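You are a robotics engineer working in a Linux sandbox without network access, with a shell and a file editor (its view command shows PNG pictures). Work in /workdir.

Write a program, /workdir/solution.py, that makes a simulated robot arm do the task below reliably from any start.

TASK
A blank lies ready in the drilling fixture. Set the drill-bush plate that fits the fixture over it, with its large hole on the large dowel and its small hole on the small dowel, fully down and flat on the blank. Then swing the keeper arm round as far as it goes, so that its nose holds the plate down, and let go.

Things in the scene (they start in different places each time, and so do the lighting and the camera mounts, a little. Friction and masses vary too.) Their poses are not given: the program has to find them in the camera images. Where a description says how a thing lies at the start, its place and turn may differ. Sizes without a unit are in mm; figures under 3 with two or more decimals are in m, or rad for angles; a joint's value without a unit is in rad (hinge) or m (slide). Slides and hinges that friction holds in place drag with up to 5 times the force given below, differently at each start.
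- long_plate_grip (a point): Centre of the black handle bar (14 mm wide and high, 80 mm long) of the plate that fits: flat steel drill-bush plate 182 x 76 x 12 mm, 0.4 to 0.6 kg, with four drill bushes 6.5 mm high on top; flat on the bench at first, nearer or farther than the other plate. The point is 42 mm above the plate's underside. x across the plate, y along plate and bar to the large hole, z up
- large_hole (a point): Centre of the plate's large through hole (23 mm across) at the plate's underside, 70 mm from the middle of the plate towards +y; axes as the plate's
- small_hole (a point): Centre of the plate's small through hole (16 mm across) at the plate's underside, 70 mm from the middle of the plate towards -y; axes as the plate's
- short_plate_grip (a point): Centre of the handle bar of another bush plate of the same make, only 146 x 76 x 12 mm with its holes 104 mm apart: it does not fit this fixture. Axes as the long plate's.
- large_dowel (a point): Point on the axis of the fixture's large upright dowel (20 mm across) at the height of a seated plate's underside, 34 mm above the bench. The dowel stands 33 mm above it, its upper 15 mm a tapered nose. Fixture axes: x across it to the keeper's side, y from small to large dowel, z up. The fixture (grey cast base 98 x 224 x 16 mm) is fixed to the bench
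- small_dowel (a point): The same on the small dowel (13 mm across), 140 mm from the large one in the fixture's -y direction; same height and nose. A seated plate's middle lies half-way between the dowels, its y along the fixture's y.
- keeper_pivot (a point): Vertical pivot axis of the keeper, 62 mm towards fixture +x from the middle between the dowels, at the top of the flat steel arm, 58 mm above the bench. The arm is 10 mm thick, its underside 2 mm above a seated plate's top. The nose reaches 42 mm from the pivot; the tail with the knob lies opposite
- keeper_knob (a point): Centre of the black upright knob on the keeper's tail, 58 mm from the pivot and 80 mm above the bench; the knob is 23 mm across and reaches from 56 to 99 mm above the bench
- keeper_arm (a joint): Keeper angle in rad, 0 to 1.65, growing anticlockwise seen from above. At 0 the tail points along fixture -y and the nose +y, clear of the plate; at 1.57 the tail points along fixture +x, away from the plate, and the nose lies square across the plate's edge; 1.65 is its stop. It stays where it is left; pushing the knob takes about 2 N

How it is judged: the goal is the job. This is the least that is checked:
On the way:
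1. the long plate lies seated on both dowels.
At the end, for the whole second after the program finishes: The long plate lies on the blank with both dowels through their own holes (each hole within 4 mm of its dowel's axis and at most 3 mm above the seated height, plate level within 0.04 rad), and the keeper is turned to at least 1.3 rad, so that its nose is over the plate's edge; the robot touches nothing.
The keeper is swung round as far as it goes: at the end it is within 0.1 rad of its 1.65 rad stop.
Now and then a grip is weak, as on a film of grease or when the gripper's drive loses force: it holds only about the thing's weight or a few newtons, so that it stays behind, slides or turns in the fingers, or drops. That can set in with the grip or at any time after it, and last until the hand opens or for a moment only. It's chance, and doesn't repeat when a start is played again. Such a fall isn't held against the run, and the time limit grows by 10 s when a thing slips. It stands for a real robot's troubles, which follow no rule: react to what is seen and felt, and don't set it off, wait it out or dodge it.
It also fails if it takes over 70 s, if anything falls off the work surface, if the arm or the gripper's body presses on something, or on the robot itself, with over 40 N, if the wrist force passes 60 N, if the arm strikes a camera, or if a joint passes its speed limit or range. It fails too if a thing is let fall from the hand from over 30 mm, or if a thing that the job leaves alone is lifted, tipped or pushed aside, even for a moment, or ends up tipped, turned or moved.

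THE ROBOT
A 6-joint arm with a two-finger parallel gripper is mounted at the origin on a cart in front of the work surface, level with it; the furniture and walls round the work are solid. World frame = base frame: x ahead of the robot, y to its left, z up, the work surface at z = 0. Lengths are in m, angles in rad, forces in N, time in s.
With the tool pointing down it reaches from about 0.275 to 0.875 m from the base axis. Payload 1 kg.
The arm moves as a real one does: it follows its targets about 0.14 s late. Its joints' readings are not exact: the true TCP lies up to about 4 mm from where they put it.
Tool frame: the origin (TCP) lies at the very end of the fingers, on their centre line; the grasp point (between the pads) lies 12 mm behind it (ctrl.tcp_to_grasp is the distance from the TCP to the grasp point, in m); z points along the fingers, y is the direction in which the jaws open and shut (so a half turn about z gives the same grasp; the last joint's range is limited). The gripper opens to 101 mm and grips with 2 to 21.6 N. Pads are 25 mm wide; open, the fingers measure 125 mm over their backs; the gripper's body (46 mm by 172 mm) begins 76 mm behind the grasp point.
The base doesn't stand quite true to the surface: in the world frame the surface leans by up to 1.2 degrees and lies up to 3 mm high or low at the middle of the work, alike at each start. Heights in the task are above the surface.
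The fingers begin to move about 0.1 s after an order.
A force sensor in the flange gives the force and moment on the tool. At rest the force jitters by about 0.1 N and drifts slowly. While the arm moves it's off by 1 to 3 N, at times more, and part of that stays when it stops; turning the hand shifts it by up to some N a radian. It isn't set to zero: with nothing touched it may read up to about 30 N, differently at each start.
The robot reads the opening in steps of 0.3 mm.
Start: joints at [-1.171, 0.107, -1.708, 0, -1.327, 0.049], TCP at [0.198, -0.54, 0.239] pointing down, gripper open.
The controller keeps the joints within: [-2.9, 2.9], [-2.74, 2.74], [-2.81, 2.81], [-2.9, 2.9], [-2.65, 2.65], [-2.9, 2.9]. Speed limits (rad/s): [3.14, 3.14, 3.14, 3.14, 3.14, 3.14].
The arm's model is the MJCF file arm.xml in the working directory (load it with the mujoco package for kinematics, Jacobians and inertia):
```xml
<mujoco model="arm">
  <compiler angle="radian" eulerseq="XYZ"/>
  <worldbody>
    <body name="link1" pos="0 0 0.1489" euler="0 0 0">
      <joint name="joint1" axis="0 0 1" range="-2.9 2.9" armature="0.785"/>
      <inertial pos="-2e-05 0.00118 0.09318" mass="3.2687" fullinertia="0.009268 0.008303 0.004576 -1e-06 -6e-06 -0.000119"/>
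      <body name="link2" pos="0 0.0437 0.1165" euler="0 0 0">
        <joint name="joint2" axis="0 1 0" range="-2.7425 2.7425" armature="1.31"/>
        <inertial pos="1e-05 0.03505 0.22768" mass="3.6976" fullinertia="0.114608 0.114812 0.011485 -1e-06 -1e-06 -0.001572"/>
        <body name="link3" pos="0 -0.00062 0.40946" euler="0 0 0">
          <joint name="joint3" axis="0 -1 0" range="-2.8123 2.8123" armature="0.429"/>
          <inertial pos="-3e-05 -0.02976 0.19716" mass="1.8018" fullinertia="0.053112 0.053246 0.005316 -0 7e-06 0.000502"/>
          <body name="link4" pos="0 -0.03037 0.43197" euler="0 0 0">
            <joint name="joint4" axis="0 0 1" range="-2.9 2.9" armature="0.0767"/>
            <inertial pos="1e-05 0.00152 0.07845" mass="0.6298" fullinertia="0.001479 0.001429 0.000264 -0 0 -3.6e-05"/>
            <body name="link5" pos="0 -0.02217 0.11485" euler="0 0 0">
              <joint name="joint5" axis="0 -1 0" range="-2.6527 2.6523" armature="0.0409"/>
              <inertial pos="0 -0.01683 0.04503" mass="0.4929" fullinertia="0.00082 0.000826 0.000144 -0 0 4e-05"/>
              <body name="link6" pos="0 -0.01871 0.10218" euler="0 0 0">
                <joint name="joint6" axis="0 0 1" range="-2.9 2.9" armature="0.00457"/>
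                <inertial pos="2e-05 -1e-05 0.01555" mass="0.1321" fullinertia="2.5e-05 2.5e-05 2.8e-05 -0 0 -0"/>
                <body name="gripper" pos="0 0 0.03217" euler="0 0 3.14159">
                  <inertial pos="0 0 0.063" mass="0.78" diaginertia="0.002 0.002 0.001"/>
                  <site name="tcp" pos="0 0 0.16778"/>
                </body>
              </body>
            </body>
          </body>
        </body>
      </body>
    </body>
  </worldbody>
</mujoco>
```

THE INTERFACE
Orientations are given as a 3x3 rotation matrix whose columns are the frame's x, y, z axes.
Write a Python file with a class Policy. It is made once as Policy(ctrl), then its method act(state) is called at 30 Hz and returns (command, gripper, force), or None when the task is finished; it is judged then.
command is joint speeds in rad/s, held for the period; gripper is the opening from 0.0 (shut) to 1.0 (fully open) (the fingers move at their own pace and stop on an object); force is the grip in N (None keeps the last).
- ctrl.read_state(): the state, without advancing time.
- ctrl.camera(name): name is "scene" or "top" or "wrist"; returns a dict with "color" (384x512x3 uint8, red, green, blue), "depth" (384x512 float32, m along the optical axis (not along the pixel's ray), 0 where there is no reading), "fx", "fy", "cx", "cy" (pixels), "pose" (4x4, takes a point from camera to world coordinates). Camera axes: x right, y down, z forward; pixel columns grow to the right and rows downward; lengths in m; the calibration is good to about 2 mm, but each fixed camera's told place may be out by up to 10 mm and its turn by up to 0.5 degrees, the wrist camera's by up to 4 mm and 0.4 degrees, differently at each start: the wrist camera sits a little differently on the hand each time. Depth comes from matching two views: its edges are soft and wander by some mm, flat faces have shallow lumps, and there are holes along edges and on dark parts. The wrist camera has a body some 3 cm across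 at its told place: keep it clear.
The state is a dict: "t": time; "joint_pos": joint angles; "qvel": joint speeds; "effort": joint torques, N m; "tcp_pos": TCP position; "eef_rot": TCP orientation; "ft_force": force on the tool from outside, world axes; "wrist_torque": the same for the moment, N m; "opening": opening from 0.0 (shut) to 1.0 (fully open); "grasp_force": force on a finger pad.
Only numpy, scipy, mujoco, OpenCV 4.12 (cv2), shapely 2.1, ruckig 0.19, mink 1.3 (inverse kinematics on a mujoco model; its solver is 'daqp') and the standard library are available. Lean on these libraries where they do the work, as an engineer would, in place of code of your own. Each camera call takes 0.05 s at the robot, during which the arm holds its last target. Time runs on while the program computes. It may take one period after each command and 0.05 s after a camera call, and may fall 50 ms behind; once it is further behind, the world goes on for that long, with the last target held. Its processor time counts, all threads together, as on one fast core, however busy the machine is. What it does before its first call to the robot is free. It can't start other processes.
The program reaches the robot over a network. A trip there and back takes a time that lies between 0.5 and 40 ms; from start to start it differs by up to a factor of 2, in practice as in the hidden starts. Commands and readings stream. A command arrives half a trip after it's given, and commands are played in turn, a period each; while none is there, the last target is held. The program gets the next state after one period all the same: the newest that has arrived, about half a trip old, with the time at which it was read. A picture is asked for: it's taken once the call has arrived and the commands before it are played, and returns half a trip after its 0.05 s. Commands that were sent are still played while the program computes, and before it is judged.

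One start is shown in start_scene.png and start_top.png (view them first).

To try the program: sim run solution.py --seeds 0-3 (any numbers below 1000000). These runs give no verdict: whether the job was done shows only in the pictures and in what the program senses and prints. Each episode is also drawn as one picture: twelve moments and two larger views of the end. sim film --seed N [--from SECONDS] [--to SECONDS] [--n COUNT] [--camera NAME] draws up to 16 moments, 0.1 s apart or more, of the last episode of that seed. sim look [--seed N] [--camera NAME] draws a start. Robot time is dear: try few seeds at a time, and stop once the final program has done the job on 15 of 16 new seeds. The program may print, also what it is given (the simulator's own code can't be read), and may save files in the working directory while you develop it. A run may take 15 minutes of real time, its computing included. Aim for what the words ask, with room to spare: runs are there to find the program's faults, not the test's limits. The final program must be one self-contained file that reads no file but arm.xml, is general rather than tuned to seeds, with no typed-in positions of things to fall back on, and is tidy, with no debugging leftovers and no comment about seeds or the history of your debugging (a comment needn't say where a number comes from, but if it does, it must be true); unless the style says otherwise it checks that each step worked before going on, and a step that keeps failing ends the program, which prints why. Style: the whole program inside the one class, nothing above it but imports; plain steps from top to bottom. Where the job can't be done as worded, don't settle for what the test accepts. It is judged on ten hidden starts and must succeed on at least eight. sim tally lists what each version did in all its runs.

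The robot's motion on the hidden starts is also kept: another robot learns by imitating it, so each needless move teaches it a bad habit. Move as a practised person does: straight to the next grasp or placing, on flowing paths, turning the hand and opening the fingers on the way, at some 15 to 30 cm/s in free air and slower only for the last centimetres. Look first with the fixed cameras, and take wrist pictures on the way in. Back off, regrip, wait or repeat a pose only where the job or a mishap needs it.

View /workdir/start_scene.png

View /workdir/start_top.png

```bash
cd /workdir; ls -la; cat arm.xml | head -5; sim --help; sim run --help; sim look --help; nproc; python -V
```

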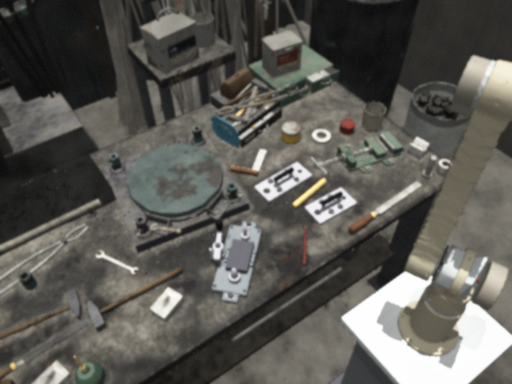

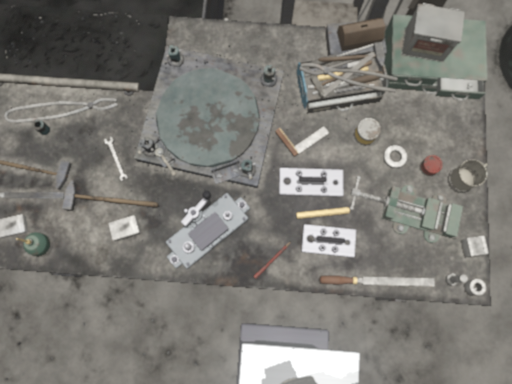

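```text
total 548
drwxr-xr-x  3 agent agent   4096 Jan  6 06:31 .
drwxr-xr-x 23 root  root    4096 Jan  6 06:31 ..
-rw-r--r--  1 agent agent   2086 Jan  1  1970 arm.xml
drwxr-xr-x  2 agent agent   4096 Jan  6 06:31 pics
-rw-r--r--  1 agent agent 301948 Jan  1  1970 start_scene.png
-rw-r--r--  1 agent agent 237577 Jan  1  1970 start_top.png
<mujoco model="arm">
  <compiler angle="radian" eulerseq="XYZ"/>
  <worldbody>
    <body name="link1" pos="0 0 0.1489" euler="0 0 0">
      <joint name="joint1" axis="0 0 1" range="-2.9 2.9" armature="0.785"/>
usage: sim [-h] {run,look,film,tally} ...

positional arguments:
  {run,look,film,tally}

options:
  -h, --help            show this help message and exit
usage: sim run [-h] [--seeds SEEDS] [--film] program

positional arguments:
  program

options:
  -h, --help     show this help message and exit
  --seeds SEEDS
  --film
usage: sim look [-h] [--seed SEED] [--camera CAMERA]

options:
  -h, --help       show this help message and exit
  --seed SEED
  --camera CAMERA
4
Python 3.13.15
```

```bash
cd /workdir; for s in 1 2 3 4 5 6; do sim look --seed $s --camera top; done; sim look --seed 1 --camera wrist; ls pics
mkdir -p data
cat > grab.py <<'E'
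import numpy as np, pickle, time, os
class Policy:
    def __init__(s, ctrl):
        s.c=ctrl
    def act(s, st):
        d={n:s.c.camera(n) for n in ('top','scene','wrist')}
        d['st']=st
        n=len(os.listdir('data'))
        pickle.dump(d,open(f'data/g{n}.pkl','wb'))
        print(n,st, s.c.tcp_to_grasp, [a for a in dir(s.c) if a[0]!='_'])
        for k in ('top','scene','wrist'): print(k,{a:b for a,b in d[k].items() if a not in('color','depth')})
        return None
E
sim run grab.py --seeds 0-1
```

```text
picture: /workdir/pics/look_1.png
picture: /workdir/pics/look_2.png
picture: /workdir/pics/look_3.png
picture: /workdir/pics/look_4.png
picture: /workdir/pics/look_5.png
picture: /workdir/pics/look_6.png
picture: /workdir/pics/look_7.png
look_1.png
look_2.png
look_3.png
look_4.png
look_5.png
look_6.png
look_7.png
seed 0: ran (1.45 s)
  peaks (forces smoothed over 0.04 s; joint_speed as a share of its limit): {'wrist_N': 0.35, 'joint_speed': 0.0}
  printed:
    1 {'t': 0.0, 'joint_pos': array([-1.17111135,  0.1162881 , -1.70748761,  0.00256617, -1.32755355,
            0.04899419]), 'qvel': array([ 0.00157027,  0.00114474, -0.00447732,  0.00279681, -0.00719364,
           -0.00013917]), 'effort': array([ 5.30972036e-02, -1.65281195e+01,  1.42762150e+01, -5.91835791e-01,
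           -6.04703625e-02,  3.67689131e-03]), 'tcp_pos': array([ 0.19808588, -0.53938743,  0.23301489]), 'eef_rot': array([[ 0.34294737, -0.93935343, -0.00149409],
           [-0.939303  , -0.34294477,  0.00993749],
           [-0.00984721, -0.00200463, -0.99994951]]), 'ft_force': array([  5.19790417,   9.95171411, -16.66665458]), 'wrist_torque': array([ 0.32377565, -0.0190876 ,  0.09022103]), 'grasp_force': 0.0, 'opening': 1.000943021639865} 0.0115 ['Unreachable', 'camera', 'read_state', 'tcp_to_grasp']
    top {'fx': 488.72189712896005, 'fy': 488.72189712896005, 'cx': 251.8699279260567, 'cy': 191.82083418900262, 'pose': array([[-0.00753839, -0.97916421,  0.2029301 ,  0.28654079],
           [-0.99989468,  0.00486412, -0.01367378,  0.19577792],
           [ 0.0124018 , -0.2030118 , -0.97909775,  1.36235635],
           [ 0.        ,  0.        ,  0.        ,  1.        ]])}
    scene {'fx': 460.60363212403934, 'fy': 460.60363212403934, 'cx': 252.69332180101773, 'cy': 197.88578453518977, 'pose': array([[-0.58844214, -0.6217187 ,  0.51691558, -0.17767863],
           [-0.80844323,  0.46228011, -0.36430295,  0.63535541],
           [-0.01246584, -0.63226811, -0.77464937,  1.10785864],
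           [ 0.        ,  0.        ,  0.        ,  1.        ]])}
    wrist {'fx': 279.57808794871926, 'fy': 279.57808794871926, 'cx': 257.8303237428938, 'cy': 194.82985778783717, 'pose': array([[-0.93934593, -0.32910026, -0.09655176,  0.22812074],
           [-0.34295893,  0.89894488,  0.27253858, -0.60992743],
           [-0.00289781,  0.28912129, -0.95728809,  0.37907344],
           [ 0.        ,  0.        ,  0.        ,  1.        ]])}
seed 1: ran (1.46 s)
  peaks (forces smoothed over 0.04 s; joint_speed as a share of its limit): {'wrist_N': 0.35, 'joint_speed': 0.0}
  printed:
    0 {'t': 0.0, 'joint_pos': array([-1.17110613,  0.11629288, -1.70749489,  0.00256097, -1.32755207,
            0.04900801]), 'qvel': array([ 0.00098943,  0.00155419, -0.00435343,  0.00311143, -0.00557733,
            0.00059372]), 'effort': array([ 5.52982503e-02, -1.65414292e+01,  1.42812386e+01, -5.90328451e-01,
           -4.92543186e-02,  9.06885367e-03]), 'tcp_pos': array([ 0.19808618, -0.53938436,  0.23300851]), 'eef_rot': array([[ 0.34294043, -0.93935595, -0.00150292],
           [-0.93930543, -0.3429379 ,  0.00994528],
           [-0.00985757, -0.00199894, -0.99994942]]), 'ft_force': array([ 1.47129486, -9.51482188, -4.29846594]), 'wrist_torque': array([0.0276384 , 0.00087904, 0.01667856]), 'grasp_force': 0.0, 'opening': 1.000943021639865} 0.0115 ['Unreachable', 'camera', 'read_state', 'tcp_to_grasp']
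    top {'fx': 488.72189712896005, 'fy': 488.72189712896005, 'cx': 251.8699279260567, 'cy': 191.82083418900262, 'pose': array([[-0.01891051, -0.98362418,  0.1792369 ,  0.28140328],
           [-0.99974378,  0.0163721 , -0.0156311 ,  0.18650758],
           [ 0.01244065, -0.17948657, -0.98368176,  1.35478267],
           [ 0.        ,  0.        ,  0.        ,  1.        ]])}
    scene {'fx': 460.60363212403934, 'fy': 460.60363212403934, 'cx': 252.69332180101773, 'cy': 197.88578453518977, 'pose': array([[-5.46954205e-01, -6.44001522e-01,  5.34886097e-01,
            -1.59771643e-01],
           [-8.37161942e-01,  4.19997954e-01, -3.50373517e-01,
             6.54894065e-01],
           [ 9.90012071e-04, -6.39424553e-01, -7.68853212e-01,
             1.10654524e+00],
           [ 0.00000000e+00,  0.00000000e+00,  0.00000000e+00,
             1.00000000e+00]])}
    wrist {'fx': 279.57808794871926, 'fy': 279.57808794871926, 'cx': 257.8303237428938, 'cy': 194.82985778783717, 'pose': array([[-0.93935292, -0.32907266, -0.09657777,  0.22809956],
           [-0.34293995,  0.89894391,  0.27256567, -0.60992134],
           [-0.00287591,  0.28915573, -0.95727775,  0.37907382],
           [ 0.        ,  0.        ,  0.        ,  1.        ]])}
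2 run
```

```bash
cd /workdir; python -c "
import cv2,numpy as np
im=[cv2.imread(f'pics/look_{i}.png') for i in range(1,8)]
print([i.shape for i in im])
im=[cv2.resize(i,(640,480)) for i in im]
cv2.imwrite('m.png',np.vstack([np.hstack(im[:3]),np.hstack(im[3:6])]))
"; python -c "import matplotlib"
```

View /workdir/m.png

View /workdir/pics/look_7.png

```text
[(384, 512, 3), (384, 512, 3), (384, 512, 3), (384, 512, 3), (384, 512, 3), (384, 512, 3), (384, 512, 3)]
Traceback (most recent call last):
  File "<string>", line 1, in <module>
    import matplotlib
ModuleNotFoundError: No module named 'matplotlib'
```

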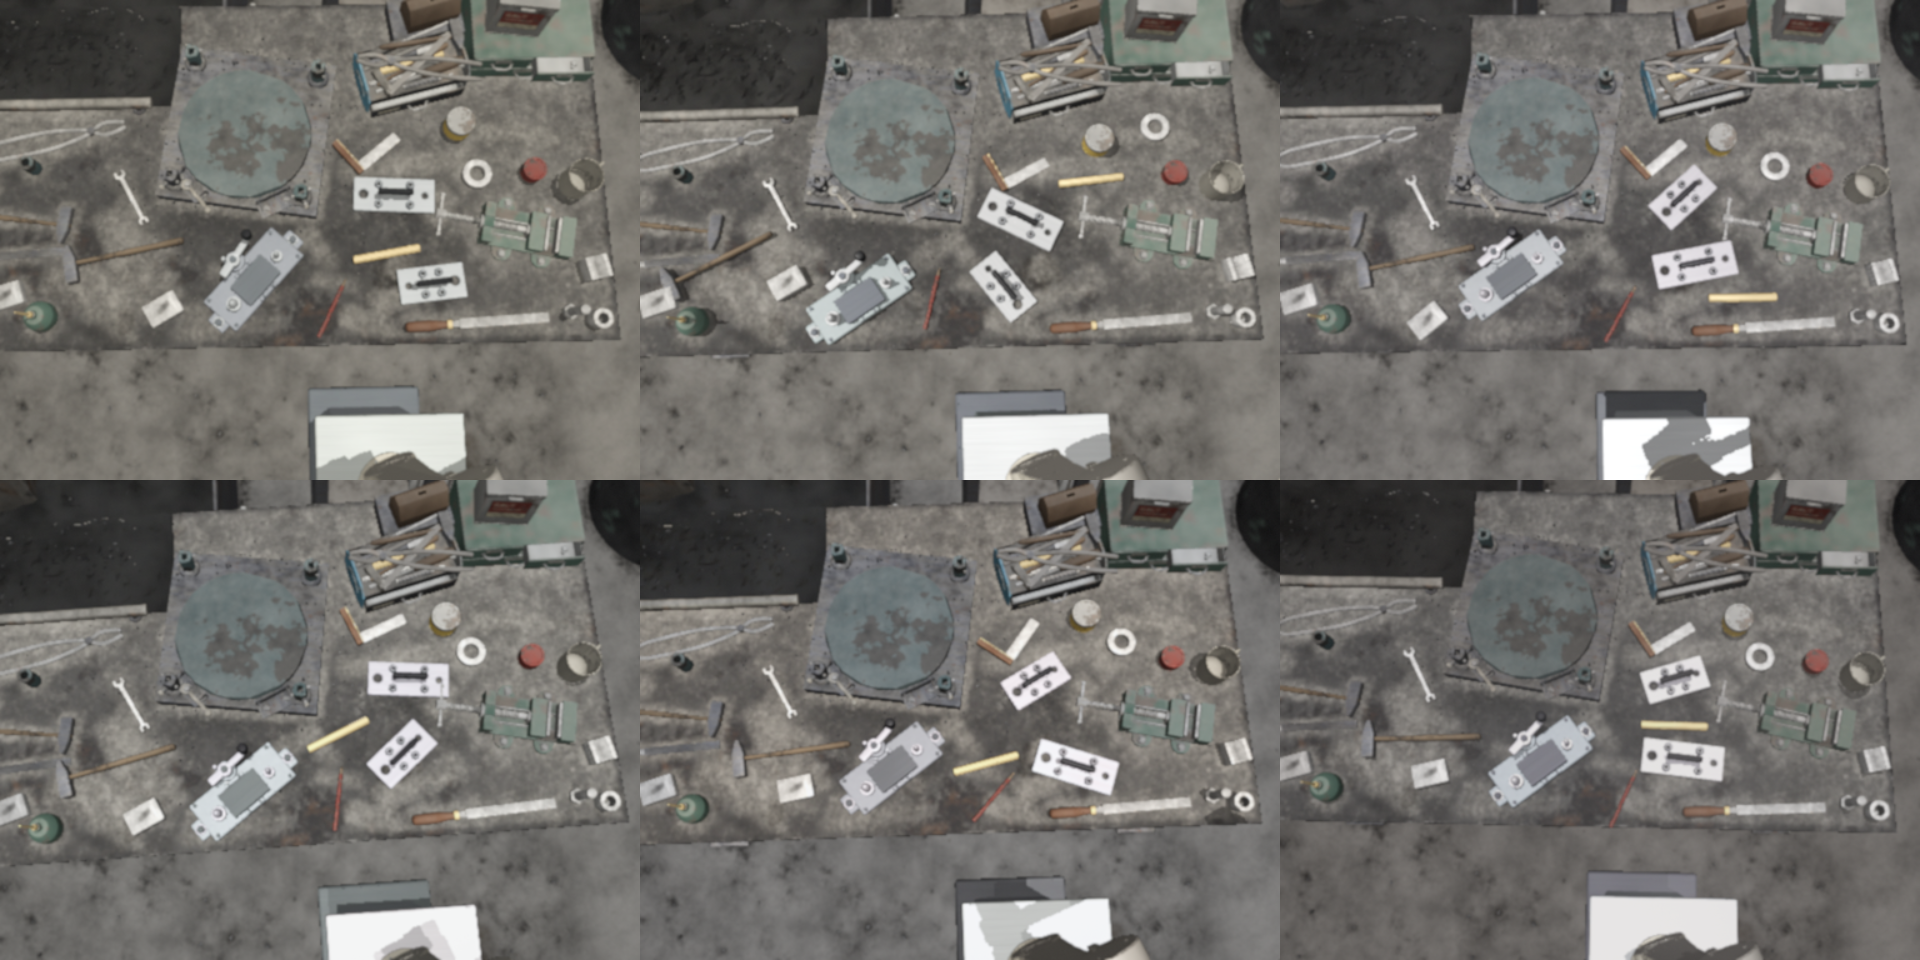

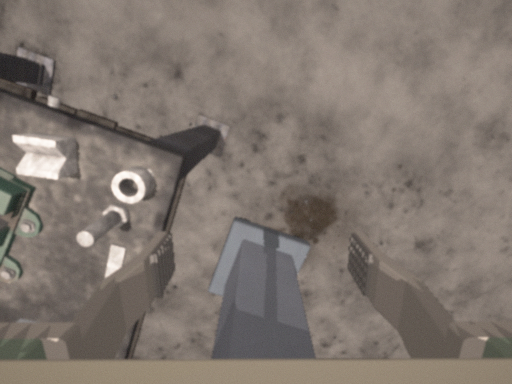

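```bash
cd /workdir; sim run grab.py --seeds 4 | head -3; cat > viz.py <<'E'
import numpy as np, cv2, pickle
def cloud(c):
    d=c['depth']; v,u=np.indices(d.shape)
    P=np.stack([(u-c['cx'])/c['fx']*d,(v-c['cy'])/c['fy']*d,d],-1)
    return P@c['pose'][:3,:3].T+c['pose'][:3,3]
def hm(c,lo=-0.01,hi=0.1):
    z=cloud(c)[...,2]
    im=cv2.applyColorMap(np.clip((z-lo)/(hi-lo)*255,0,255).astype(np.uint8),cv2.COLORMAP_TURBO)
    im[c['depth']==0]=0
    return im
E
python -c "
from viz import *
rows=[]
for n in (1,2):
  d=pickle.load(open(f'data/g{n}.pkl','rb'))
  c=d['top']
  f=lambda a:cv2.resize(a[120:300,140:410],None,fx=3.5,fy=3.5,interpolation=cv2.INTER_NEAREST)
  rows.append(np.hstack([f(c['color'][...,::-1]),f(hm(c))]))
cv2.imwrite('m.png',np.vstack(rows))
rows=[]
for n in (1,2):
  d=pickle.load(open(f'data/g{n}.pkl','rb'))
  c=d['scene']
  f=lambda a:cv2.resize(a[130:310,150:420],None,fx=3.5,fy=3.5,interpolation=cv2.INTER_NEAREST)
  rows.append(np.hstack([f(c['color'][...,::-1]),f(hm(c))]))
cv2.imwrite('m2.png',np.vstack(rows))
c=d['wrist'];st=d['st']
T=np.eye(4);T[:3,:3]=st['eef_rot'];T[:3,3]=st['tcp_pos']
print(np.linalg.inv(T)@c['pose'], c['depth'][c['depth']>0].min())
"
```

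View /workdir/m.png

View /workdir/m2.png

```text
seed 4: ran (1.45 s)
  peaks (forces smoothed over 0.04 s; joint_speed as a share of its limit): {'wrist_N': 0.35, 'joint_speed': 0.0}
  printed:
[[ 2.97082730e-05 -9.60094967e-01 -2.79674193e-01  7.51215387e-02]
 [ 9.99999603e-01  2.77551062e-04 -8.46581926e-04 -4.31108302e-03]
 [ 8.90422915e-04 -2.79674057e-01  9.60094594e-01 -1.46804379e-01]
 [ 0.00000000e+00  0.00000000e+00  0.00000000e+00  1.00000000e+00]] 0.054110475
```

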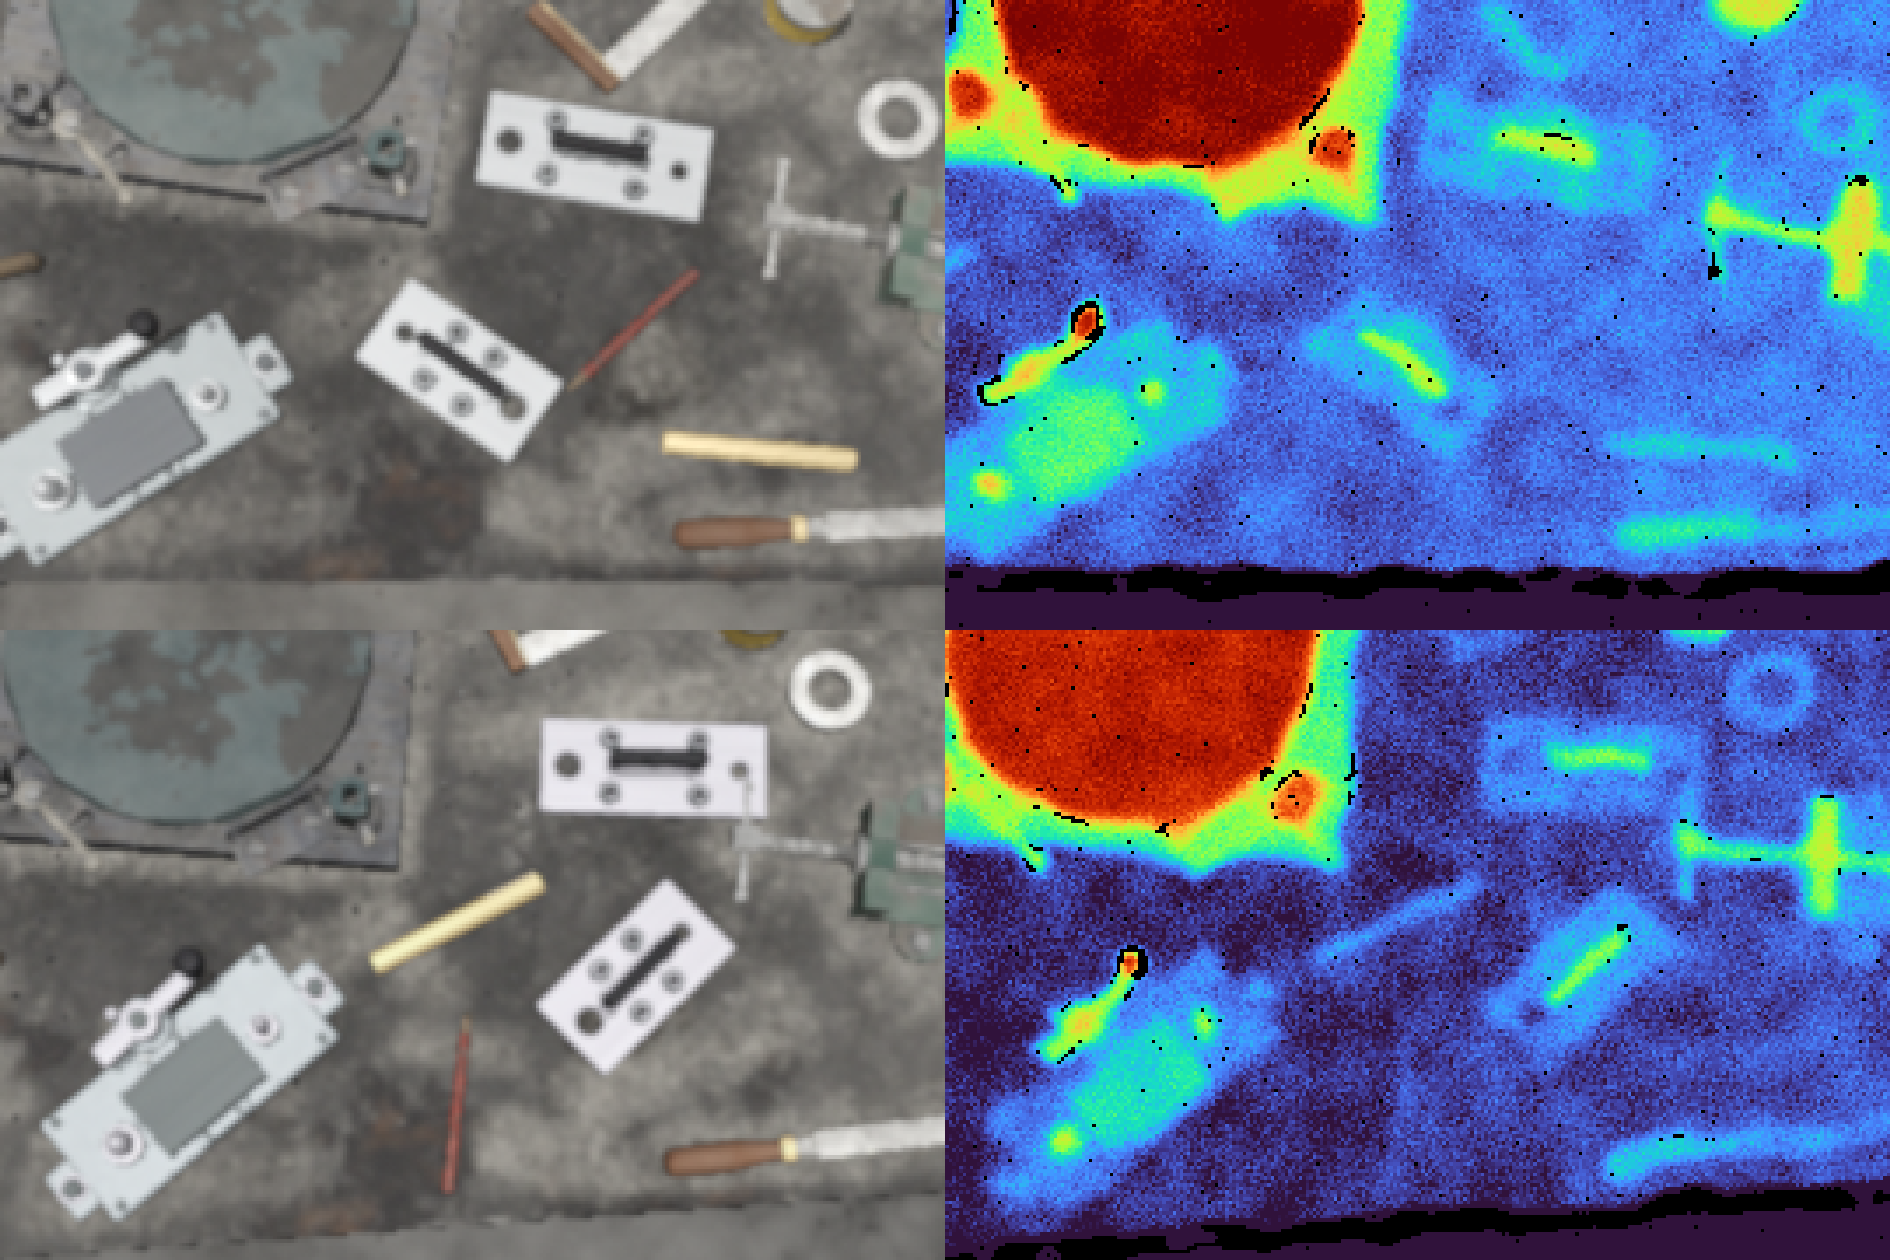

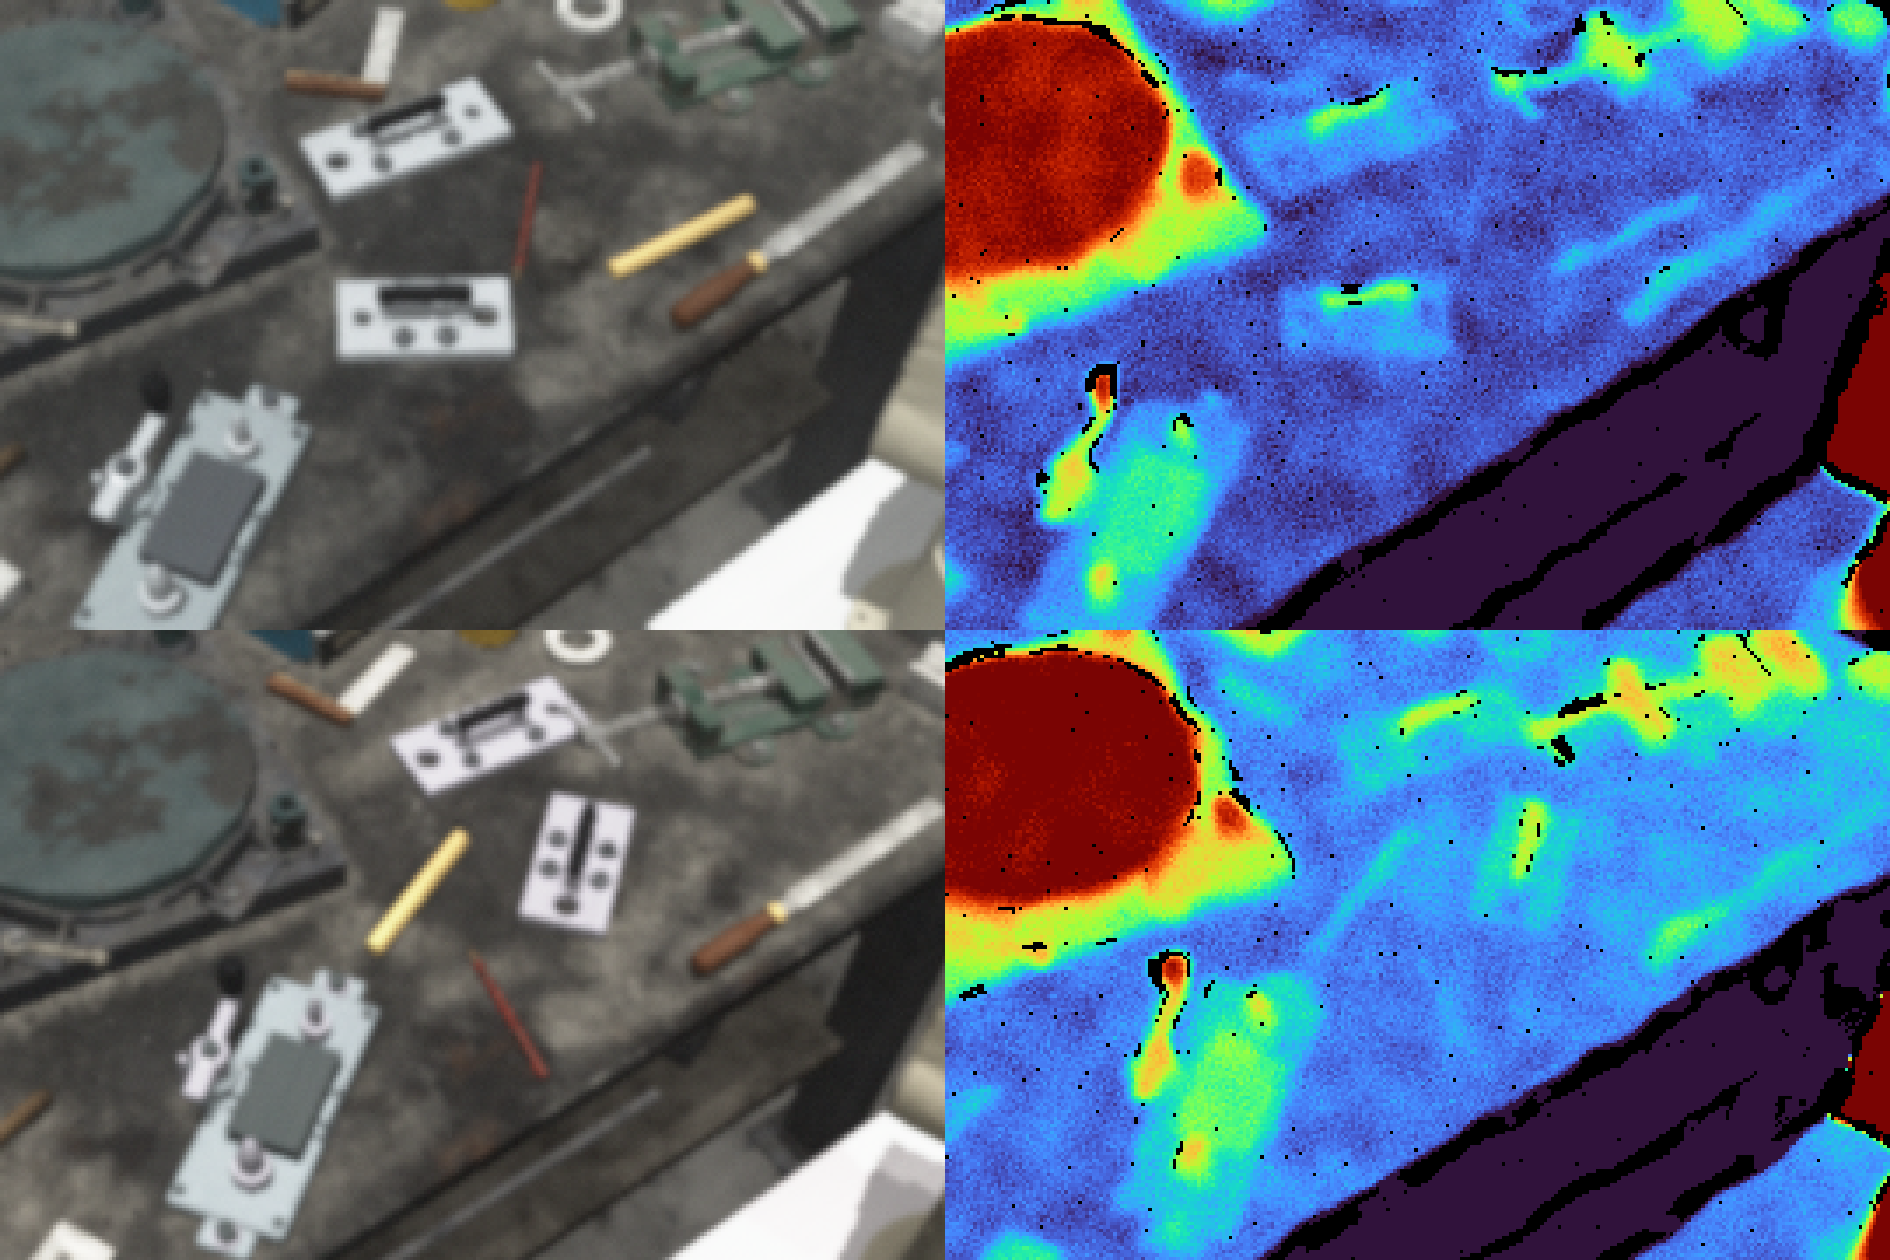

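```bash
cd /workdir; for s in $(seq 10 33); do sim look --seed $s --camera top; done | awk '{print $2}' > l.txt; python -c "
import cv2,numpy as np
im=[cv2.resize(cv2.imread(f.strip())[120:300,120:420],None,fx=1.5,fy=1.5) for f in open('l.txt')]
cv2.imwrite('m.png',np.vstack([np.hstack(im[i:i+4]) for i in range(0,24,4)]))
"
```

View /workdir/m.png

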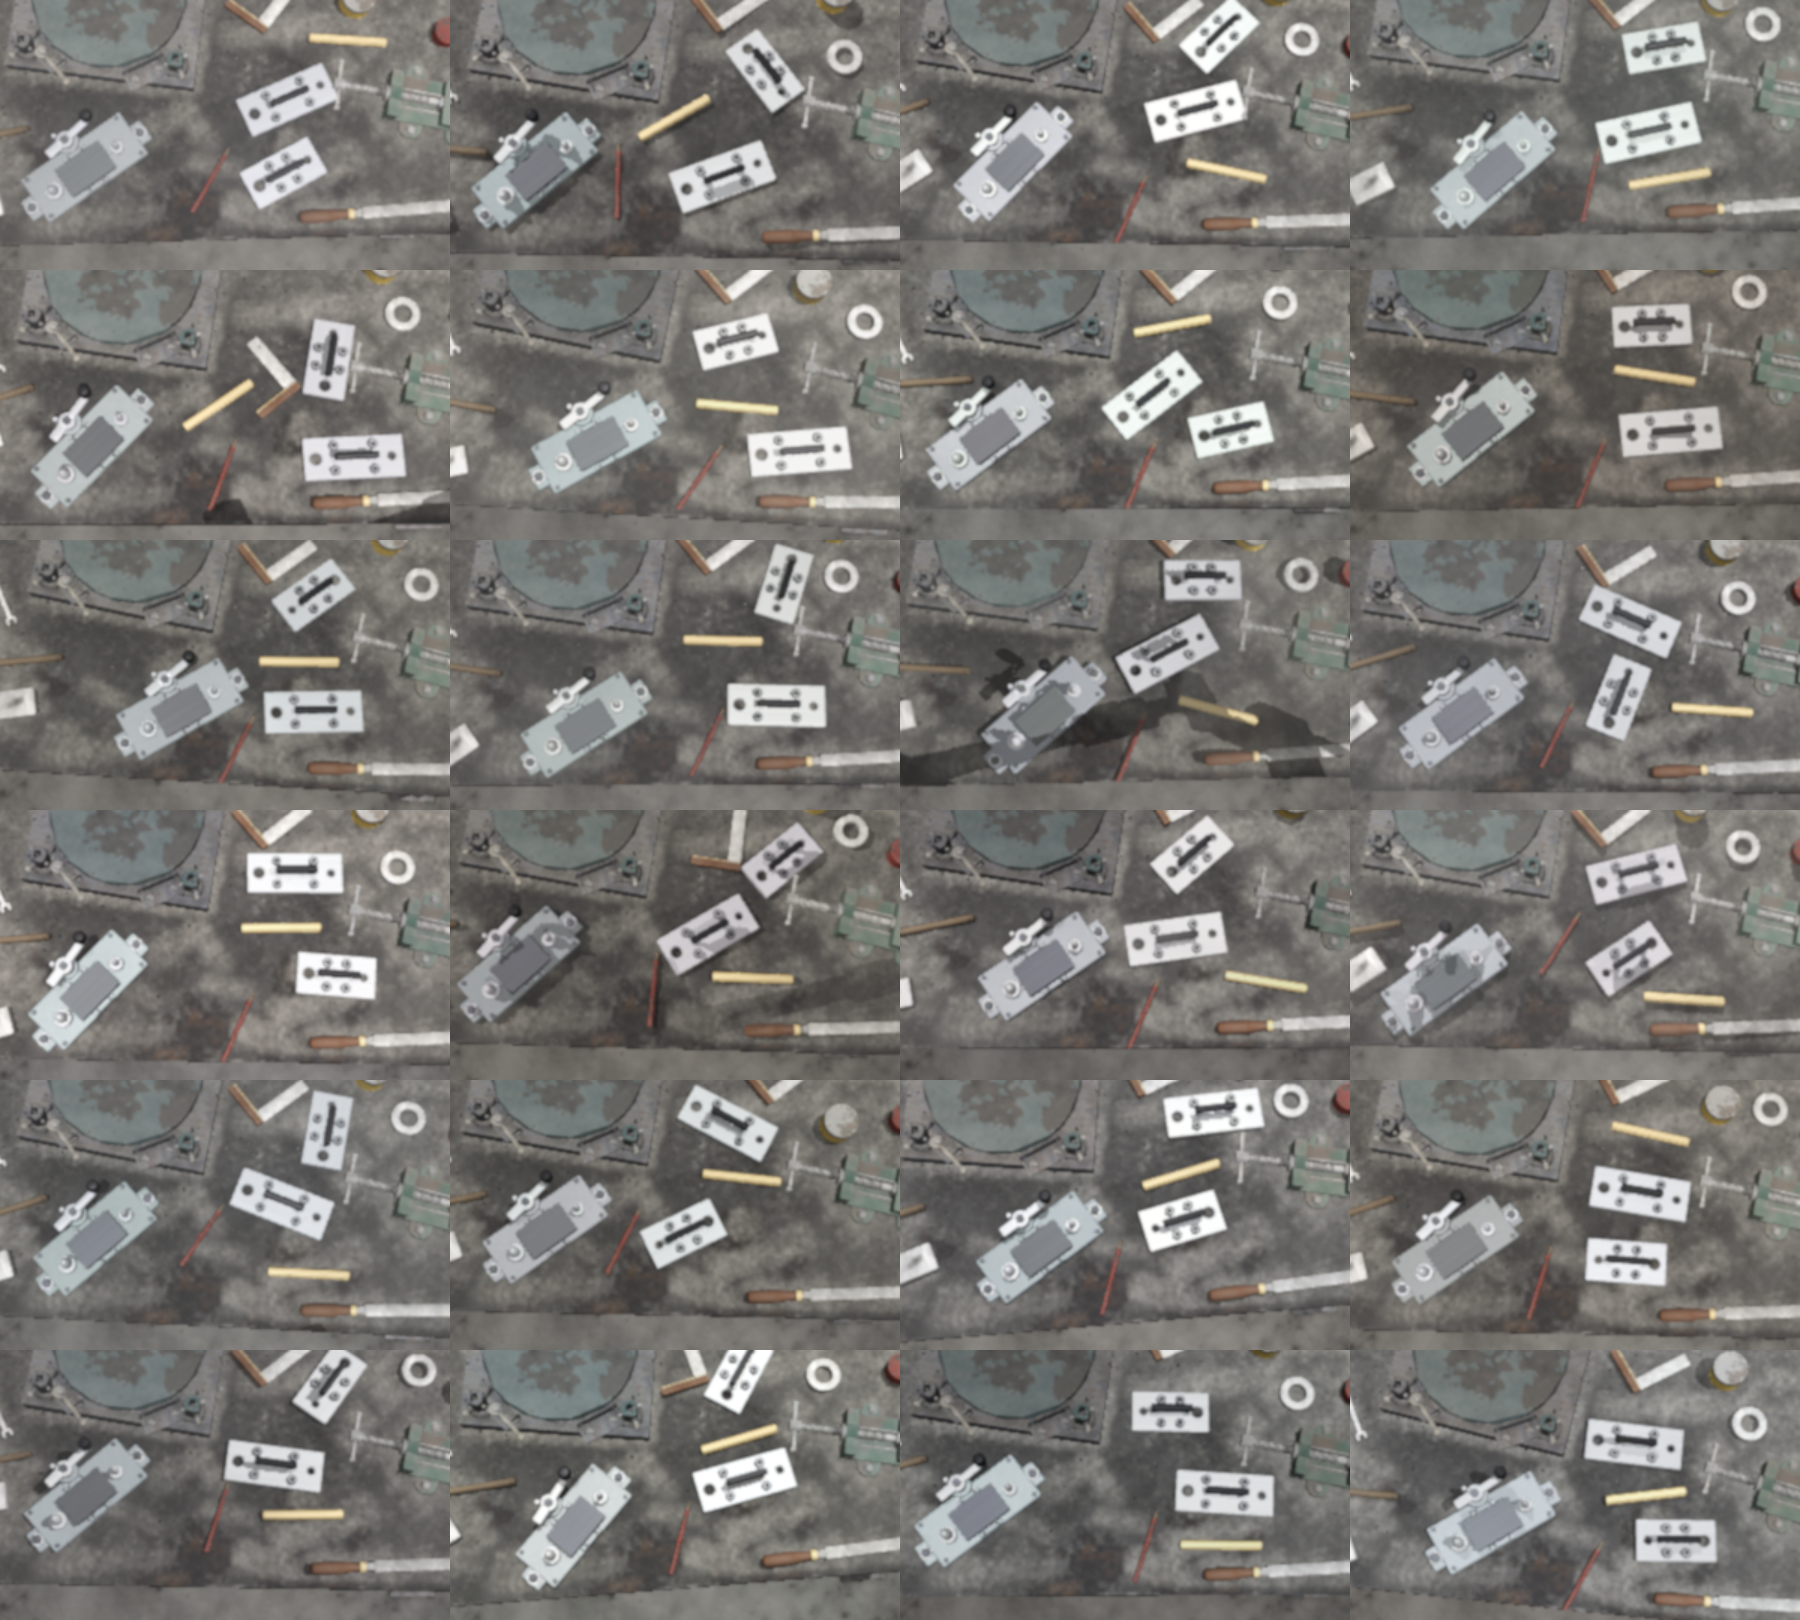

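```bash
cd /workdir; sed -i 's/n=len(os.listdir(.data.))/n=time.time_ns()%10**9/; /print(/d' grab.py; for s in 20 23 10 12 18 11; do sim run grab.py --seeds $s | head -1; mv $(ls -t data/g*.pkl | head -1) data/s$s.pkl; done; mv data/g1.pkl data/s0.pkl; mv data/g0.pkl data/s1.pkl; mv data/g2.pkl data/s4.pkl
cat > coarse.py <<'E'
from viz import *
import time,glob
def plane(c):
    P=cloud(c)[::4,::4].reshape(-1,3); r=np.hypot(P[:,0],P[:,1])
    P=P[(c['depth'][::4,::4].ravel()>0)&(abs(P[:,2])<.04)&(r>.27)&(r<.9)]
    A=np.c_[P[:,:2],np.ones(len(P))]; k=np.array([0,0,np.median(P[:,2])])
    for t in (.015,.01,.006,.005,.004):
        m=abs(A@k-P[:,2])<t; k=np.linalg.lstsq(A[m],P[m,2],rcond=None)[0]
    return k
for f in sorted(glob.glob('data/s*.pkl')):
    d=pickle.load(open(f,'rb'))
    print(f,[ (np.degrees(k[:2]).round(2),round((k@[.5,.15,1])*1e3,1)) for k in (plane(d['top']),plane(d['scene']))])
def ortho(c,k,h,res=.001):
    X,Y=np.meshgrid(np.arange(.75,.25,-res),np.arange(.55,-.3,-res),indexing='ij')
    P=np.stack([X,Y,k[0]*X+k[1]*Y+k[2]+h],-1); Q=(P-c['pose'][:3,3])@c['pose'][:3,:3]
    return cv2.remap(c['color'][...,::-1].copy(),(Q[...,0]/Q[...,2]*c['fx']+c['cx']).astype('f4'),(Q[...,1]/Q[...,2]*c['fy']+c['cy']).astype('f4'),cv2.INTER_CUBIC)
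d=pickle.load(open('data/s4.pkl','rb'))
cv2.imwrite('m.png',ortho(d['top'],plane(d['top']),.014))
E
python coarse.py
```

View /workdir/m.png

```text
seed 20: ran (1.45 s)
seed 23: ran (1.46 s)
seed 10: ran (1.46 s)
seed 12: ran (1.46 s)
seed 18: ran (1.45 s)
seed 11: ran (1.46 s)
data/s0.pkl [(array([ 0.19, -0.62]), np.float64(3.8)), (array([ 0.26, -0.28]), np.float64(0.8))]
data/s1.pkl [(array([ 0.15, -0.31]), np.float64(-7.3)), (array([ 0.48, -0.41]), np.float64(-4.5))]
data/s10.pkl [(array([ 0.18, -0.23]), np.float64(-0.7)), (array([ 0.44, -0.42]), np.float64(2.9))]
data/s11.pkl [(array([-0.07, -0.7 ]), np.float64(-2.8)), (array([ 0.26, -0.77]), np.float64(-1.4))]
data/s12.pkl [(array([ 0.54, -0.48]), np.float64(-5.5)), (array([ 0.65, -0.91]), np.float64(-0.8))]
data/s18.pkl [(array([ 0.09, -0.42]), np.float64(-10.5)), (array([ 0.7 , -0.53]), np.float64(-6.2))]
data/s20.pkl [(array([ 0.13, -1.06]), np.float64(8.5)), (array([ 0.72, -0.78]), np.float64(7.4))]
data/s23.pkl [(array([ 0.46, -0.68]), np.float64(-7.0)), (array([ 0.7 , -0.55]), np.float64(2.6))]
data/s4.pkl [(array([ 0.06, -0.6 ]), np.float64(-4.2)), (array([ 0.2, -0.7]), np.float64(8.6))]
```

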